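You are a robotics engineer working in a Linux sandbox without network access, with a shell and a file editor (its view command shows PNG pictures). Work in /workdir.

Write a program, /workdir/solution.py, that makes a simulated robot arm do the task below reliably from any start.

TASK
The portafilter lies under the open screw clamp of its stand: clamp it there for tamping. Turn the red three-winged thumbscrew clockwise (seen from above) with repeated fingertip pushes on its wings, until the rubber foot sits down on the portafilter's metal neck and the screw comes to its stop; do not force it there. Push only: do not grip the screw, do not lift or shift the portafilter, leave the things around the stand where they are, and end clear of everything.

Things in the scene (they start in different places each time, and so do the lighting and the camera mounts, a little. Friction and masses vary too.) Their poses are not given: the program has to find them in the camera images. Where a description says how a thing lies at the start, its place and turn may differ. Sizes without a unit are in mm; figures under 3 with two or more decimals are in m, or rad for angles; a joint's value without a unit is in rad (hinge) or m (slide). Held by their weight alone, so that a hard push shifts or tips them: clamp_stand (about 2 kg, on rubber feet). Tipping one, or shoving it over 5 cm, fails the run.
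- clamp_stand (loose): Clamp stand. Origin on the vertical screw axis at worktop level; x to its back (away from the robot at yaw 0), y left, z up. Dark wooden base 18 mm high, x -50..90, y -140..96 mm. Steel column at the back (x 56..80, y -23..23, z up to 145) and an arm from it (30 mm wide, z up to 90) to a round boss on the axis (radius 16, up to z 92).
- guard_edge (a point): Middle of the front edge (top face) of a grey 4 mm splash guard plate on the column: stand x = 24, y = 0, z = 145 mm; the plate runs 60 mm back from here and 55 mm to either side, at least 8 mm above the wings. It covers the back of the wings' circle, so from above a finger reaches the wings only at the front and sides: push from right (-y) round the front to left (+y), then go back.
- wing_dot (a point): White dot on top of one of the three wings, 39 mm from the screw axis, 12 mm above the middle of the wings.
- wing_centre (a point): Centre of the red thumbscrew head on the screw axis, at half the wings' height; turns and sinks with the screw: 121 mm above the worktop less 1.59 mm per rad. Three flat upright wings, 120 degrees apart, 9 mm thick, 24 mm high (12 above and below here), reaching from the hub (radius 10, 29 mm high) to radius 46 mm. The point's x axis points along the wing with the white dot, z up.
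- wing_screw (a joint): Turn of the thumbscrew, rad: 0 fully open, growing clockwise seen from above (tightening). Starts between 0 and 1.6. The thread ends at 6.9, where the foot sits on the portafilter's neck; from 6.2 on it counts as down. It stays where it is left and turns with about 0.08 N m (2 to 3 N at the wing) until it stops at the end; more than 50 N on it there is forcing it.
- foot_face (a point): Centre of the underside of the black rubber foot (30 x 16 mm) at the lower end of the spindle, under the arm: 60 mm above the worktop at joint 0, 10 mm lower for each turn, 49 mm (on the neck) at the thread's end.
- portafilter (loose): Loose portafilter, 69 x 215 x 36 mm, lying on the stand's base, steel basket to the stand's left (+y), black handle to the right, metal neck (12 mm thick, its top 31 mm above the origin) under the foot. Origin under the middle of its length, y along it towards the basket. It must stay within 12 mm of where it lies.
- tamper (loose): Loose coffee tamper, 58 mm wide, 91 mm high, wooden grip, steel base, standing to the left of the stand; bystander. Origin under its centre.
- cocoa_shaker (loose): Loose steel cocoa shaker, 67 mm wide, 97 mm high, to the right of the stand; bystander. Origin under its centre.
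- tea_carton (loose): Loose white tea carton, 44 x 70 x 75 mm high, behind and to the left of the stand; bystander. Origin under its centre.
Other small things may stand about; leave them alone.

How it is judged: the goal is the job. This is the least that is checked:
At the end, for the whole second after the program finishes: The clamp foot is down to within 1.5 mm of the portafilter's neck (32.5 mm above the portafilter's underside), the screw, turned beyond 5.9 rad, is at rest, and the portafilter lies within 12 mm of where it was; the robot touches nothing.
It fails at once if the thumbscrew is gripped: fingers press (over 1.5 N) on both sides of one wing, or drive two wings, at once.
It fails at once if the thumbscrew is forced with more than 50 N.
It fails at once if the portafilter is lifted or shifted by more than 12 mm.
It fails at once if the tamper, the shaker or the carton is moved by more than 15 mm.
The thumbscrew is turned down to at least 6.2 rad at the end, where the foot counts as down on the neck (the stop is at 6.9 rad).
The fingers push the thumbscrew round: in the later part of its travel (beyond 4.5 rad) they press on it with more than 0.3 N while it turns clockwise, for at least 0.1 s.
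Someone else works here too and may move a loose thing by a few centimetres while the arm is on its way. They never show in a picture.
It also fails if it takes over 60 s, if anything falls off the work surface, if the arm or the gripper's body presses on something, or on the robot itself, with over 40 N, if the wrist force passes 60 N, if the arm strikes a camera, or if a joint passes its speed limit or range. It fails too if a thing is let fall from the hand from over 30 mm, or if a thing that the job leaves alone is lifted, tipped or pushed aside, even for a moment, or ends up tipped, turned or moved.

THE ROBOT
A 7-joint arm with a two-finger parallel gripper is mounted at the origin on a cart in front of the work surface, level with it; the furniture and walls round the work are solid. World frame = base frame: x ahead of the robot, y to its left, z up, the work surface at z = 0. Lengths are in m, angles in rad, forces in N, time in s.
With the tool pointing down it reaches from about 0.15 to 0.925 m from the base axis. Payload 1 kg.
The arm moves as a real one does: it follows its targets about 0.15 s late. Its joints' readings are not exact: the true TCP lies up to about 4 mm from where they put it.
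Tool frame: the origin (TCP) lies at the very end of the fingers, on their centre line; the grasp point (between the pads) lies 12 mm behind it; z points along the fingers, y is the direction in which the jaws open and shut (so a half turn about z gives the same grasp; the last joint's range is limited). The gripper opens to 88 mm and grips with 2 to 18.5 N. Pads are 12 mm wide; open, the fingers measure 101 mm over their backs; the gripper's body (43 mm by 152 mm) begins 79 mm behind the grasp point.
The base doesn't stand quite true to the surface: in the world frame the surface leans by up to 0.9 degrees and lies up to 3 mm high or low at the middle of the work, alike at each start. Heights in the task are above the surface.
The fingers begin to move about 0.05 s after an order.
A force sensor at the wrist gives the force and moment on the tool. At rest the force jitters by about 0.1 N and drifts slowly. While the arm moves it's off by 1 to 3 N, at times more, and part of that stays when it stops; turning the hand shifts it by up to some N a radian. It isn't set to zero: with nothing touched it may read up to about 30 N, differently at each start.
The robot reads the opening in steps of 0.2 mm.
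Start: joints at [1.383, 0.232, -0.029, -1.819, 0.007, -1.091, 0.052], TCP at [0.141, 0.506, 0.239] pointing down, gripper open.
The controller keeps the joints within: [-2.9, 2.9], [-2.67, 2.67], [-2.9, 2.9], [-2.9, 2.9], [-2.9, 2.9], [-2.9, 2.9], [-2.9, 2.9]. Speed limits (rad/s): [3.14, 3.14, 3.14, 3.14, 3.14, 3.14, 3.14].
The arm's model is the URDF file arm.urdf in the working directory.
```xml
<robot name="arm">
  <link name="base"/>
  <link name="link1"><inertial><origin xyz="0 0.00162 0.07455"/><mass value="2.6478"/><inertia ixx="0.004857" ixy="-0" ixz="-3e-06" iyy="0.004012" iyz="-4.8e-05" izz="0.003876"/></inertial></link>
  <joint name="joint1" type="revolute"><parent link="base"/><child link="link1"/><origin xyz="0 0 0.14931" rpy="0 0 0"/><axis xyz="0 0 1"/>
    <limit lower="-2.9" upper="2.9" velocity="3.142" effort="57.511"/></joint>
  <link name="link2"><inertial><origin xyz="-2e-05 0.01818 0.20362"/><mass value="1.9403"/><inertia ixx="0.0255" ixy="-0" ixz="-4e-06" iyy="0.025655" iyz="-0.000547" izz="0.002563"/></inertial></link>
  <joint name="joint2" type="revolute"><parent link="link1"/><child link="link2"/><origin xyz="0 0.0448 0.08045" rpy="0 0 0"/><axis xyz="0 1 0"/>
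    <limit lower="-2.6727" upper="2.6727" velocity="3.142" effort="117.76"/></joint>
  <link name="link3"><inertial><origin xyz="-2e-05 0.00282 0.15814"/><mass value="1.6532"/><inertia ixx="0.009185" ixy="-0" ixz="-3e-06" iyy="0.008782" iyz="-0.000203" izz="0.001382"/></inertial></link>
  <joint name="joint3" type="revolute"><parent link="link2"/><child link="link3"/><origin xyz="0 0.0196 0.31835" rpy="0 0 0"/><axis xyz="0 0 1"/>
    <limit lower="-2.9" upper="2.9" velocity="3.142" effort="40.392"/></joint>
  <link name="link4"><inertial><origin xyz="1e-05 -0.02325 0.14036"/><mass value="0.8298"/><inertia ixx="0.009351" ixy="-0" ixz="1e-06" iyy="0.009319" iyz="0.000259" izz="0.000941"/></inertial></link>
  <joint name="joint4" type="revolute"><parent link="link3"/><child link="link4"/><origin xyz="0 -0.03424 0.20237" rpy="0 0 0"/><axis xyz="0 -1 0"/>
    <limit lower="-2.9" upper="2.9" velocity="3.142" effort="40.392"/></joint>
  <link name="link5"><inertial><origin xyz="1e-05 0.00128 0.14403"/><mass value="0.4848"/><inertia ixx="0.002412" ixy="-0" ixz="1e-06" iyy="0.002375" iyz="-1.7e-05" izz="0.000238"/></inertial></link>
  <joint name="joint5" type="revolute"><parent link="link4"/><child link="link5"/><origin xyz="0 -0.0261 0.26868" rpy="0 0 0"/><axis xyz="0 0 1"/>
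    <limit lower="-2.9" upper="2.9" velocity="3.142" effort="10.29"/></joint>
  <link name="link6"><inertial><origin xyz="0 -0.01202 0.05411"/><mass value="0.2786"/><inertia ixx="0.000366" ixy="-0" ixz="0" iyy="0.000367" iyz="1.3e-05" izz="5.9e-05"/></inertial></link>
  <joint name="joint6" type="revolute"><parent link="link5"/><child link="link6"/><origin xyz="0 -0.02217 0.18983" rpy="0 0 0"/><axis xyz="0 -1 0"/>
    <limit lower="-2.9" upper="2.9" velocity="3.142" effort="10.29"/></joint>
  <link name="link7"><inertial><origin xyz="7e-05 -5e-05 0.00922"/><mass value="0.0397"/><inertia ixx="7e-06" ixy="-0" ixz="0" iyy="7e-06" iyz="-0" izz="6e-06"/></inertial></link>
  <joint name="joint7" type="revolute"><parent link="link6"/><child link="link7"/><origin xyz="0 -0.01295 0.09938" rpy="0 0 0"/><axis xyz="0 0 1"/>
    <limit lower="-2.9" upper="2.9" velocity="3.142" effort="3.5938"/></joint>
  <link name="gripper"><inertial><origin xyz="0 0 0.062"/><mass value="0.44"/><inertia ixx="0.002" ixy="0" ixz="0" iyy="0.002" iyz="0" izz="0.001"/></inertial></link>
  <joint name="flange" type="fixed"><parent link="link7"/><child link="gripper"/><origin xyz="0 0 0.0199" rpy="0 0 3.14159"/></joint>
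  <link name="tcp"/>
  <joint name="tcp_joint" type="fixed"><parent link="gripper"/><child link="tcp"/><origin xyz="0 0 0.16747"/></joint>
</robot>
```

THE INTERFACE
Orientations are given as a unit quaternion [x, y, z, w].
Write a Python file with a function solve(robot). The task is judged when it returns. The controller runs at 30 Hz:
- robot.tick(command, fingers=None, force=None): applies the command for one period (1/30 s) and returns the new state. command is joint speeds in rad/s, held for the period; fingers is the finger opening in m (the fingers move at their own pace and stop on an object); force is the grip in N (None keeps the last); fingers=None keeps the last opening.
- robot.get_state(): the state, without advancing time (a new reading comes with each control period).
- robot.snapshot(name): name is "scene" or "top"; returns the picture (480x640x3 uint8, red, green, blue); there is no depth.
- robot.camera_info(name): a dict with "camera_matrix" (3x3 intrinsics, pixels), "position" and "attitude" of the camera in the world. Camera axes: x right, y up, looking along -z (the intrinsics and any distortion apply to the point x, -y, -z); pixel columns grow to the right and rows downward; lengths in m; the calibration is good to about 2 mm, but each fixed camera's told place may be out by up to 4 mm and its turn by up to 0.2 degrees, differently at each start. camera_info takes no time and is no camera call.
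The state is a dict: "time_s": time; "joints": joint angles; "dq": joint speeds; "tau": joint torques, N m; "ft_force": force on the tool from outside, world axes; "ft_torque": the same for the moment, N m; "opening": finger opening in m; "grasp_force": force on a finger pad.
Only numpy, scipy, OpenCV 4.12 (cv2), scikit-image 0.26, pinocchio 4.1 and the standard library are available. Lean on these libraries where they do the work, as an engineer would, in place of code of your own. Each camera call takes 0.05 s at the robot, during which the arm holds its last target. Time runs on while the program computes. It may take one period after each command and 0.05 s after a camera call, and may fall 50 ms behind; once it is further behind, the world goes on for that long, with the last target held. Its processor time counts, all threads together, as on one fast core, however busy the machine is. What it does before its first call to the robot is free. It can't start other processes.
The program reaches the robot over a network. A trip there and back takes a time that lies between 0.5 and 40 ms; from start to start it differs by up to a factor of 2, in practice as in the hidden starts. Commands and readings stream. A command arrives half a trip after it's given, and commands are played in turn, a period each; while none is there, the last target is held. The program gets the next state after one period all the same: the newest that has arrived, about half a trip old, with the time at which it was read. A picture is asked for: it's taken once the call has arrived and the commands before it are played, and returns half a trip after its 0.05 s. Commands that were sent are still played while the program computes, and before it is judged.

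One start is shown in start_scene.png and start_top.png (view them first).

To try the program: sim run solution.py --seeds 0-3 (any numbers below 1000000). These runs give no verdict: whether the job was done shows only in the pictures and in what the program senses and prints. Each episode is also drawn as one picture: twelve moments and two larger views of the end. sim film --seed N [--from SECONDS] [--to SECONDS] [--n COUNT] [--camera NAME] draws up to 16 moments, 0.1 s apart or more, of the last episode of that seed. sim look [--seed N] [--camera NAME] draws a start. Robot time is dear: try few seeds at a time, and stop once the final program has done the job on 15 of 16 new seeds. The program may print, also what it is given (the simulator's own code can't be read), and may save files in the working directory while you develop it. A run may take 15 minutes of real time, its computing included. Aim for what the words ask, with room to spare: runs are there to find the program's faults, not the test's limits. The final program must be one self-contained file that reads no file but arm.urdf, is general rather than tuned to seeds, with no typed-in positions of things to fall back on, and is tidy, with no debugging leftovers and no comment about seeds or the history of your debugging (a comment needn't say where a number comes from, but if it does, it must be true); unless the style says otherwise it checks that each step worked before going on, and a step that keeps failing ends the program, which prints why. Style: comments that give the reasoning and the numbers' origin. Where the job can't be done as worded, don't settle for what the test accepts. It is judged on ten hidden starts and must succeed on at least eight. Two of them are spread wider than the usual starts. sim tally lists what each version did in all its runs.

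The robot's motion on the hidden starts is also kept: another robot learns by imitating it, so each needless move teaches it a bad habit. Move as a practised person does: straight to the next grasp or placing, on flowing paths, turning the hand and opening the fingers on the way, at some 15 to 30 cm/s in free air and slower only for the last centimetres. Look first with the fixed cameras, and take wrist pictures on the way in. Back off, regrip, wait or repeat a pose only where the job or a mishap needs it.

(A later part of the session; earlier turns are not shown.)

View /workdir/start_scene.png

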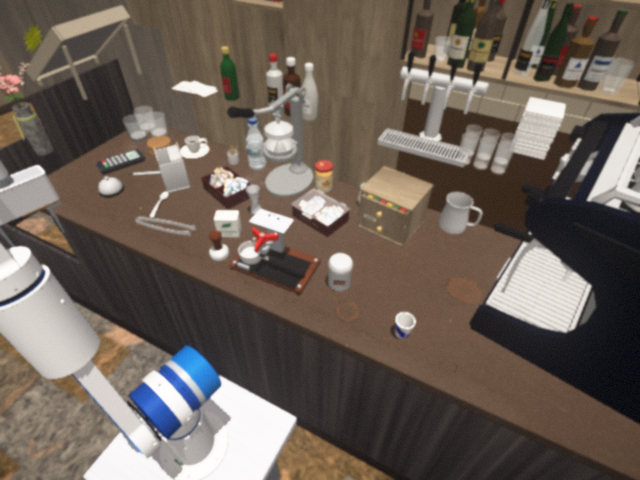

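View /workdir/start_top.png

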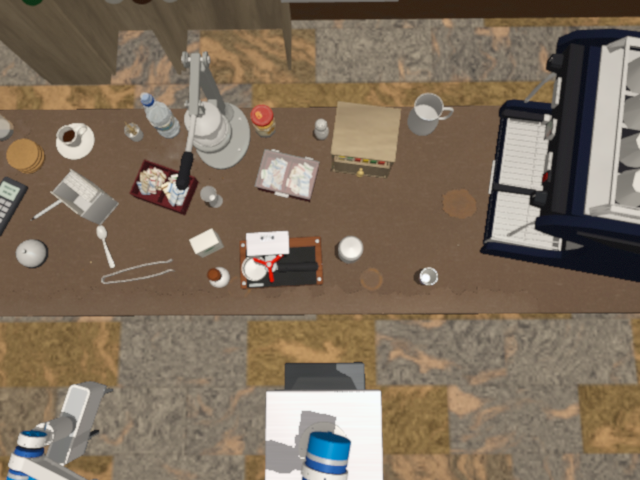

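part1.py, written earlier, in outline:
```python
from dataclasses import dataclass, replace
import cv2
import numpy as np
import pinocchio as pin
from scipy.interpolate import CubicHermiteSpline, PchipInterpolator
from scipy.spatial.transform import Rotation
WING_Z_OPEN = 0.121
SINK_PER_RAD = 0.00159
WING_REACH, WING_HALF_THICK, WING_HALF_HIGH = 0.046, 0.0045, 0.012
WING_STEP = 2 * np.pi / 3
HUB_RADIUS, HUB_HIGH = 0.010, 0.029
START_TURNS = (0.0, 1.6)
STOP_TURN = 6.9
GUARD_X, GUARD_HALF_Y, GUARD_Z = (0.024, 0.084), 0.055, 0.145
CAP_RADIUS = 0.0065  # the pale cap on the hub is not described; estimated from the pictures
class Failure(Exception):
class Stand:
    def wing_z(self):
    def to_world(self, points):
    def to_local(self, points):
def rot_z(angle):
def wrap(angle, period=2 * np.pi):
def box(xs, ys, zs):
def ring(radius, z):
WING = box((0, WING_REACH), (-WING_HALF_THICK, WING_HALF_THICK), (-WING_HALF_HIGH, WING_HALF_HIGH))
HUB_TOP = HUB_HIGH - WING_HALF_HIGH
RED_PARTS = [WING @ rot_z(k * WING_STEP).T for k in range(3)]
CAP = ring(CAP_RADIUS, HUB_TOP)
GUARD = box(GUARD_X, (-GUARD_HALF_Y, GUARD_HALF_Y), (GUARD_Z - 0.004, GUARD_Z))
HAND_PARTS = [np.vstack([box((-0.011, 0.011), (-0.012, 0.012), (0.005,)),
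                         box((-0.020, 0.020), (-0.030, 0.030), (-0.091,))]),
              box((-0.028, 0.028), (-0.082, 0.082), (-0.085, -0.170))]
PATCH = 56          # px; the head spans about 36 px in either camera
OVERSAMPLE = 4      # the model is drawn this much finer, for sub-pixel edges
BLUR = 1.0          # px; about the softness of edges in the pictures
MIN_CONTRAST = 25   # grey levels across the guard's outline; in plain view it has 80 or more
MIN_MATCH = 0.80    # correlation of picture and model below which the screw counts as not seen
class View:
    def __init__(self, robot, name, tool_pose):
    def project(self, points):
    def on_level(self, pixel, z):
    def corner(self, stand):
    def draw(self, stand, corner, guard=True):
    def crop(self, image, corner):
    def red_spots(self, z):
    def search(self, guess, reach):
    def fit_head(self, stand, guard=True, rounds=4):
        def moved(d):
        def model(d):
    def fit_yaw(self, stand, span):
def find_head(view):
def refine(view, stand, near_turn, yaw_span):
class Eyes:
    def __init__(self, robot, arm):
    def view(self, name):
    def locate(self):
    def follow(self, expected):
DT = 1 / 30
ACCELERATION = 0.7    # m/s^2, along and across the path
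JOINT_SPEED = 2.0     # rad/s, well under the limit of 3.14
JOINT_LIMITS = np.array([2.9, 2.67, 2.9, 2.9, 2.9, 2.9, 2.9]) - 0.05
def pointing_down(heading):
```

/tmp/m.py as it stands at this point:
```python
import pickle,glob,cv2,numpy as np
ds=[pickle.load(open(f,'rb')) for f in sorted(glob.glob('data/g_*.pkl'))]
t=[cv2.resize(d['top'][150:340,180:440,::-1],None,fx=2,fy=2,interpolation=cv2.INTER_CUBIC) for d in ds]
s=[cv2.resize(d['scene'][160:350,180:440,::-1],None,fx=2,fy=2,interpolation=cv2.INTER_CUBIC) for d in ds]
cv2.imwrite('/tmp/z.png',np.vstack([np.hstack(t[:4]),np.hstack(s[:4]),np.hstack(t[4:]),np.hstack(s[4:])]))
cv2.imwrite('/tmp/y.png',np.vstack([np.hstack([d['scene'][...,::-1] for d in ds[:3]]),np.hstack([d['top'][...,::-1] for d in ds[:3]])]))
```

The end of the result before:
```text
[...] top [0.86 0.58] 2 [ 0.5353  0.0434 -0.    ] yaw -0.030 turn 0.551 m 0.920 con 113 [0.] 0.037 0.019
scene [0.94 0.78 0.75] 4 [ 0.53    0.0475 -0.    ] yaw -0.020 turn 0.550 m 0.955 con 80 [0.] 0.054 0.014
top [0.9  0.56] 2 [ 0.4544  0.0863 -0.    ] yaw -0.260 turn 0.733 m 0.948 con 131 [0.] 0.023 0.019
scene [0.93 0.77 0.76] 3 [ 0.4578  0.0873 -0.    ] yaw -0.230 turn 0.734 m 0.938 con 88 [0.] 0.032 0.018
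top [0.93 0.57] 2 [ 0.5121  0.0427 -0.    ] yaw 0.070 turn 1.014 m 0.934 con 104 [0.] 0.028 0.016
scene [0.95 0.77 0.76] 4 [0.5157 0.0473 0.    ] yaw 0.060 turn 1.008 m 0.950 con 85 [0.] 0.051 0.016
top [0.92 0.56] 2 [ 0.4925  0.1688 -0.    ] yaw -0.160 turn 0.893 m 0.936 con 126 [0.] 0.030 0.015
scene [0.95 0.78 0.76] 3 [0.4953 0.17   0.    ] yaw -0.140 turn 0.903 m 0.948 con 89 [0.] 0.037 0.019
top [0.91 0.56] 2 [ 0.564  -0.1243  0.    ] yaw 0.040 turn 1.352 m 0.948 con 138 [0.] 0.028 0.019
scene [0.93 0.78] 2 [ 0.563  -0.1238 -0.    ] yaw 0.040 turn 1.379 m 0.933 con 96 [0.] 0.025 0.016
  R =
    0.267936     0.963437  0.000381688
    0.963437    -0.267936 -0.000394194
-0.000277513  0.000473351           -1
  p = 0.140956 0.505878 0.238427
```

```bash
cd /workdir; cat > part2.py <<'E'

    def look(self):
        """Bring the stand's pose and the screw's turn up to date."""
        for _ in range(TRIES):
            seen = self.eyes.follow(self.stand)
            if seen:
                self.stand = seen
                return
            self.arm.wait(0.2)
        raise Failure("the thumbscrew can no longer be seen")

    def approach(self):
        """Sweep in to just above the first push, and look again there: the stand may have moved."""
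        arm = self.arm
        for attempt in range(TRIES + 1):
            above = self.point(*self.entry(self.next_wing()), LOOK_HEIGHT)
            way = above - arm.tip
            distance = np.linalg.norm(way)
            if attempt and distance < 0.008:
                return
            points = curve(arm.tip, way * [1, 1, 0], above, [0, 0, -0.4 * distance] if not attempt else way)
            for _ in arm.travel(points, FREE_SPEED, end_speed=0.05, heading=self.stand.yaw):
                pass
            self.look()
        raise Failure("the stand keeps moving")

    def push(self, wing, end, creep_from=None):
        """Drop in behind the wing at bearing `wing` and push it to `end`.

        From bearing `creep_from` on the push is slow and feels for the stop.
        Returns "done", "stop", or "bump" if something unexpected was in the way.
        """
        arm = self.arm
        bearing, radius = self.entry(wing)
        knots = [self.polar(arm.tip)]
        if knots[0][0] < wing:  # coming from the last push, over this wing
            knots.append((wing + 0.3, PUSH_RADIUS, HOP_HEIGHT))
        knots += [(bearing, radius, WING_HALF_HIGH),
                  (min(bearing, wing + 0.7) - 0.03, (radius + PUSH_RADIUS) / 2, PUSH_HEIGHT),
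                  (min(bearing - 0.25, wing + self.lead), PUSH_RADIUS, PUSH_HEIGHT - 1e-4),
                  (end + self.lead, PUSH_RADIUS, PUSH_HEIGHT - SINK_PER_RAD * (wing - end))]
        bearings, radii, heights = self.path(knots).T
        pushing = heights <= PUSH_HEIGHT
        limits = np.where(pushing, PUSH_SPEED, HOP_SPEED)
        if creep_from is not None:
            limits[pushing & (bearings - self.lead < creep_from)] = CREEP_SPEED

        untouched, resistances = arm.force, []
        for _ in arm.travel(self.point(bearings, radii, heights), limits):
            at, _, height = self.polar(arm.measured_pose().translation)
            forward = rot_z(self.stand.yaw) @ [np.sin(at), -np.cos(at), 0]
            resistances.append((untouched - arm.force) @ forward)
            creeping = creep_from is not None and height < 0 and at - self.lead < creep_from + 0.1
            if creeping and resistances[-1] - min(resistances[-15:]) > STOP_RISE:
                return "stop"
            if np.linalg.norm(arm.force - untouched) > BUMP:
                return "bump"
        return "done"

    def lift_off(self, finished):
        """Ease back from the wing and rise: to hop height, or well clear if the job is finished."""
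        bearing, radius, height = self.polar(self.arm.tip)
        knots = [(bearing, radius, height), (bearing + 0.25, radius, height + 0.006),
                 (bearing + 0.75, radius, HOP_HEIGHT - 0.002)]
        if finished:
            knots.append((bearing + 0.9, radius + 0.01, CLEAR_HEIGHT))
        for _ in self.arm.travel(self.point(*self.path(knots).T), FREE_SPEED if finished else HOP_SPEED,
                                 end_speed=0.0 if finished else 0.1):
            pass

    def run(self):
        self.approach()
        for _ in range(6):
            wing = self.next_wing()
            stop = wing - (STOP_TURN - self.stand.turn)
            last = stop > LAST_BEARING - WING_STEP / 2
            end = stop - CREEP_BEYOND if last else LAST_BEARING
            outcome = self.push(wing, end, stop + CREEP_BEFORE if last else None)
            if outcome != "done":
                self.arm.tip, self.arm.speed = self.arm.measured_pose().translation, 0.0
            reached = min(wing, self.polar(self.arm.tip)[0] - self.lead)
            expected = self.stand.turn + wing - reached
            self.stand = replace(self.stand, turn=expected)
            self.lift_off(outcome == "stop")
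            self.look()
            print(f"push: {outcome} t={self.arm.state['time_s']:.2f} expected {expected:.3f} seen {self.stand.turn:.3f} lead {self.lead:.3f}")
            if outcome == "stop":
                return
            self.lead += np.clip(self.stand.turn - expected, -0.25, 0.25)


def solve(robot):
    model = pin.buildModelFromUrdf("arm.urdf")
    try:
        Job(robot, model).run()
    except Failure as failure:
        print("Gave up:", failure)
E
cat > logwrap.py <<'E'

_solve=solve
def solve(robot):
    import pickle,time
    L={'t':[],'s':[]}
    class P:
        def tick(s,c,**k):
            st=robot.tick(c,**k);L['t'].append((np.array(c),st));return st
        def get_state(s):
            st=robot.get_state();L.setdefault('s0',st);return st
        def snapshot(s,n):
            im=robot.snapshot(n);L['s'].append((n,im,robot.camera_info(n),len(L['t'])));return im
        def camera_info(s,n):return robot.camera_info(n)
    try:_solve(P())
    finally:
        f='data/r_%d.pkl'%(time.time()*1000);pickle.dump(L,open(f,'wb'));print(f)
E
cat part1.py part2.py logwrap.py > dev.py; sim run dev.py --seeds 0; ls pics
```

```text
seed 0: ran (12.33 s, 0.05 s of it while the program computed)
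  peaks (forces smoothed over 0.04 s; joint_speed as a share of its limit): {'wrist_N': 8.29, 'joint_speed': 0.22}
  printed:
      fit Stand(origin=array([ 4.61100130e-01,  8.28309556e-02, -5.55111512e-17]), yaw=np.float64(0.08000000000000099), turn=np.float64(0.5370377246872141)) 0.9431728915513773 137.1668701171875
      fit Stand(origin=array([0.45840992, 0.08392021, 0.        ]), yaw=np.float64(0.10000000000000098), turn=np.float64(0.5450005766958549)) 0.9582738330747524 86.340576171875
      fit Stand(origin=array([ 4.58257036e-01,  8.38934586e-02, -1.24900090e-16]), yaw=np.float64(0.12000000000000076), turn=np.float64(0.5707349939294708)) 0.9566926340185989 63.75618362426758
      fit Stand(origin=array([ 4.57573369e-01,  8.41220843e-02, -1.66533454e-16]), yaw=np.float64(0.07000000000000058), turn=np.float64(2.679000309432965)) 0.9608360660939372 37.45151901245117
    push: done t=4.93 expected 2.793 seen 2.679 lead 0.314
      fit Stand(origin=array([0.4574543 , 0.08364041, 0.        ]), yaw=np.float64(0.05000000000000035), turn=np.float64(4.908104083395983)) 0.9565876482290585 36.84808349609375
    push: done t=7.60 expected 4.887 seen 4.908 lead 0.200
      fit Stand(origin=array([ 4.58491695e-01,  8.33982314e-02, -4.16333634e-17]), yaw=np.float64(0.13000000000000012), turn=np.float64(6.939924815632005)) 0.9467486880846516 64.11481475830078
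    push: stop t=10.96 expected 6.762 seen 6.940 lead 0.222
    data/r_1799215162005.pkl
seed 0 drawn, picture: /workdir/pics/film_9_0.png
1 run
film_9_0.png
```

View /workdir/pics/film_9_0.png

```bash
cd /workdir; python3 -c "import matplotlib" ; cat > /tmp/p.py <<'E'
import sys;sys.path.insert(0,'/workdir')
from part1 import *
import pickle
L=pickle.load(open(sys.argv[1],'rb'))
m=pin.buildModelFromUrdf('arm.urdf');d=m.createData()
def fk(q):
    pin.framesForwardKinematics(m,d,q);return d.oMf[m.getFrameId('tcp')].copy()
q=L['s0']['joints'].copy();T=[];C=[];M=[];F=[]
for c,s in L['t']:
    q=q+c/30;C.append(fk(q).translation);M.append(fk(s['joints']).translation);F.append(s['ft_force']-L['s0']['ft_force']);T.append(s['time_s'])
T,C,M,F=map(np.array,(T,C,M,F))
W=1800;im=np.full((1000,W,3),255,np.uint8)
def pl(y,y0,sc,col): cv2.polylines(im,[np.column_stack([T/T[-1]*W,y0-y*sc]).astype(np.int32)],False,col,1,cv2.LINE_AA)
cols=[(0,0,255),(0,160,0),(255,0,0)]
o=np.median(M[len(M)//3:],axis=0)
for k in range(3):
    pl(C[:,k]-o[k],250,4000,tuple(min(255,c+150) for c in cols[k]));pl(M[:,k]-o[k],250,4000,cols[k]);pl(F[:,k],700,20,cols[k])
pl(np.r_[0,np.linalg.norm(np.diff(M,axis=0),axis=1)/np.maximum(np.diff(T),.01)],990,500,(0,0,0))
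for f in(-10,-5,0,5,10):cv2.line(im,(0,700-20*f),(W,700-20*f),(210,210,210))
for t in range(int(T[-1])+1):cv2.line(im,(int(t/T[-1]*W),0),(int(t/T[-1]*W),1000),(220,220,220));cv2.putText(im,str(t),(int(t/T[-1]*W),20),0,.6,(0,0,0))
cv2.imwrite('/tmp/z.png',im)
ims=[]
for n,I,info,k in L['s'][1:]:
    class R:
        def snapshot(s,n):return I
        def camera_info(s,n):return info
    v=View(R(),n,fk((L['t'][k-1][1] if k else L['s0'])['joints']))
    J=cv2.resize(I[...,::-1],None,fx=3,fy=3,interpolation=cv2.INTER_CUBIC)
    cs,_=cv2.findContours(cv2.resize((1-v.clear).astype(np.uint8),None,fx=3,fy=3),0,1);cv2.drawContours(J,cs,-1,(0,255,0))
    c=(v.project(o)*3).astype(int);ims.append(J[c[1]-330:c[1]+150,c[0]-190:c[0]+190])
cv2.imwrite('/tmp/y.png',np.hstack(ims))
if len(sys.argv)>2:
  for i in range(len(T)):
    if float(sys.argv[2])<T[i]<float(sys.argv[3]):print('%.3f'%T[i],((C[i]-o)*1e3).round(1),((M[i]-o)*1e3).round(1),F[i].round(2))
E
python3 /tmp/p.py data/r_1799215162005.pkl 8.8 10.5
```

View /tmp/z.png

View /tmp/y.png

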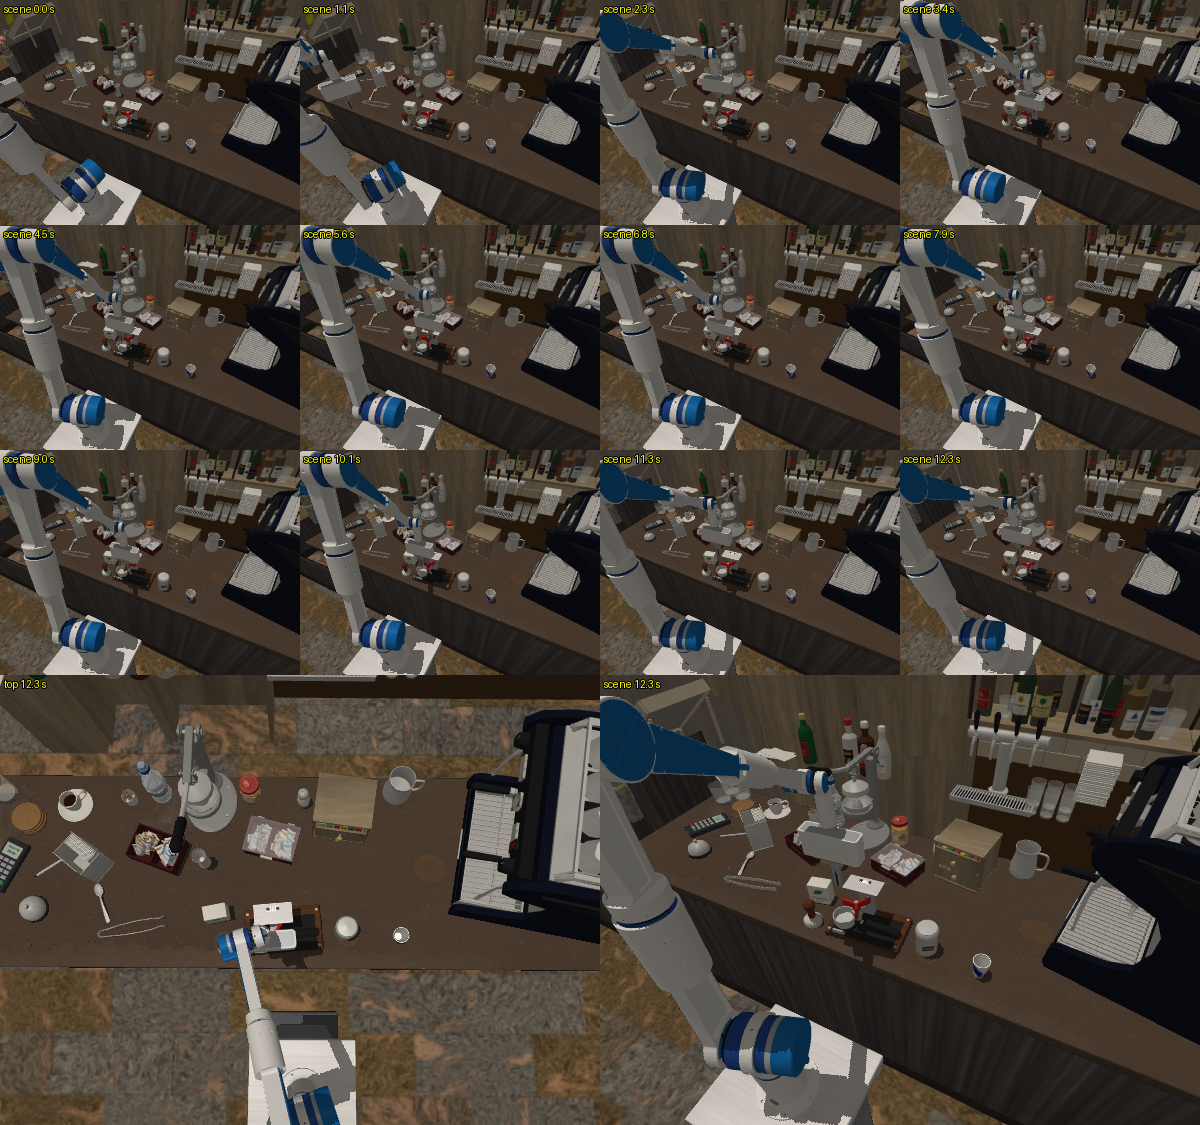

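```text
8.825 [ -6.8 -27.2  -4.1] [ -0.5 -36.2  -4.5] [ 2.34 -2.51 -2.01]
8.858 [ -7.6 -25.   -4.1] [ -1.5 -34.8  -4.3] [ 2.59 -2.63 -2.19]
8.892 [ -8.4 -22.8  -4.2] [ -2.5 -33.2  -4.1] [ 2.81 -3.21 -1.49]
8.925 [ -8.9 -20.6  -4.2] [ -3.6 -31.4  -3.9] [ 2.64 -3.08 -0.83]
8.958 [ -9.3 -18.3  -4.3] [ -4.6 -29.3  -3.9] [ 2.8  -3.68 -1.17]
8.992 [ -9.6 -16.   -4.4] [ -5.5 -27.3  -3.8] [ 3.3  -4.49 -0.7 ]
9.025 [ -9.6 -13.7  -4.4] [ -6.4 -25.3  -3.8] [ 3.2  -4.26 -0.56]
9.058 [ -9.6 -11.4  -4.5] [ -7.2 -23.2  -3.9] [ 2.55 -4.52 -0.59]
9.092 [-9.4 -9.1 -4.6] [ -7.8 -21.   -3.9] [ 2.43 -4.76 -0.09]
9.125 [-9.  -6.8 -4.6] [ -8.4 -18.8  -4. ] [ 2.76 -4.44 -0.16]
9.158 [-8.4 -4.6 -4.7] [ -8.8 -16.6  -4. ] [ 2.63 -4.2  -0.37]
9.192 [-7.8 -2.4 -4.8] [ -9.2 -14.3  -4. ] [ 2.27 -4.91 -0.27]
9.225 [-6.9 -0.2 -4.9] [ -9.7 -12.1  -4.2] [ 1.39 -4.42 -0.28]
9.258 [-6.   1.9 -5. ] [-9.9 -9.9 -4.3] [ 1.8  -4.2   0.34]
9.292 [-4.8  3.9 -5.1] [-9.8 -7.7 -4.5] [ 1.64 -4.38 -0.13]
9.325 [-3.6  5.8 -5.2] [-9.3 -5.4 -4.7] [ 1.47 -4.09  0.1 ]
9.358 [-2.2  7.7 -5.3] [-8.6 -3.2 -4.8] [ 1.2  -3.8   0.12]
9.392 [-0.7  9.4 -5.5] [-7.6 -1.  -5. ] [ 0.17 -4.31  0.42]
9.425 [ 0.9 11.1 -5.6] [-6.6  1.1 -5.2] [ 0.49 -3.96  0.82]
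9.458 [ 2.6 12.6 -5.7] [-5.4  3.1 -5.3] [ 0.23 -4.35  0.52]
9.492 [ 4.4 14.  -5.8] [-4.   5.1 -5.5] [-0.3  -3.87  0.4 ]
9.525 [ 6.4 15.3 -6. ] [-2.6  6.9 -5.7] [-0.06 -3.7  -0.07]
9.558 [ 8.3 16.5 -6.1] [-1.   8.7 -5.8] [-0.02 -3.92  0.03]
9.592 [10.4 17.5 -6.3] [ 0.7 10.4 -6. ] [ 0.27 -3.88  0.64]
9.625 [12.2 18.2 -6.4] [ 2.4 12.1 -6.1] [ 0.31 -3.56  0.45]
9.658 [13.3 18.6 -6.5] [ 4.3 13.7 -6.3] [-0.3  -3.96  0.46]
9.692 [13.9 18.8 -6.5] [ 6.2 15.1 -6.4] [-0.51 -3.4   0.05]
9.725 [14.3 19.  -6.5] [ 8.1 16.4 -6.6] [-0.97 -3.03 -0.42]
9.758 [14.6 19.1 -6.5] [ 9.8 17.4 -6.7] [-0.59 -2.8   0.13]
9.792 [15.  19.2 -6.6] [11.1 18.2 -6.8] [-1.48 -2.71  0.27]
9.825 [15.4 19.3 -6.6] [12.  18.5 -6.9] [-1.29 -3.42  0.94]
9.858 [15.8 19.4 -6.6] [12.6 18.7 -7. ] [-1.87 -3.42  0.88]
9.892 [16.2 19.5 -6.7] [13.2 18.8 -7. ] [-2.   -3.78  0.66]
9.925 [16.5 19.6 -6.7] [13.6 19.  -7. ] [-2.13 -3.77  0.76]
9.958 [16.9 19.7 -6.7] [13.6 19.  -7.1] [-3.39 -4.13  1.96]
9.992 [17.3 19.7 -6.7] [13.7 19.  -7.1] [-4.41 -4.14  3.  ]
10.025 [13.4 18.9 -6.9] [13.7 19.  -7.2] [-5.11 -4.28  3.54]
10.058 [12.4 18.6 -6.4] [13.8 19.1 -7.2] [-5.58 -4.3   4.72]
10.092 [10.9 18.  -5.4] [13.8 19.1 -7.2] [-5.66 -4.5   4.73]
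10.125 [ 8.9 17.  -3.9] [13.7 19.  -7.2] [-4.38 -3.99  4.05]
10.158 [ 6.5 15.7 -1.7] [13.6 19.  -7.1] [-2.45 -3.54  1.01]
10.192 [ 3.9 14.   1.2] [13.4 19.2 -6.7] [-0.13 -0.64 -0.92]
10.225 [ 1.2 11.7  4.8] [13.1 19.3 -5.6] [ 0.71 -0.4  -0.36]
10.258 [-1.4  9.   9.1] [12.  19.2 -3.9] [ 0.48 -0.39 -0.7 ]
10.292 [-3.5  6.4 13.6] [ 9.9 18.4 -1.8] [ 0.98 -0.68 -0.06]
10.325 [-4.8  4.5 17.7] [ 7.3 17.   0.8] [ 1.36 -0.62 -0.42]
10.358 [-5.5  3.3 21.5] [ 4.5 15.   3.9] [ 0.78 -1.28 -0.52]
10.392 [-5.8  2.8 25.2] [ 1.7 12.7  7.6] [ 0.74 -0.42 -0.66]
10.425 [-6.1  2.3 29.6] [-0.5 10.5 11.5] [ 0.77 -0.7  -0.  ]
10.458 [-6.6  1.8 34.8] [-2.2  8.6 15.5] [ 0.78 -0.64 -0.77]
10.492 [-7.1  1.4 40.7] [-3.4  7.  19.6] [ 1.22 -1.36  0.16]
Traceback (most recent call last):
  File "<string>", line 1, in <module>
    import matplotlib
ModuleNotFoundError: No module named 'matplotlib'
```

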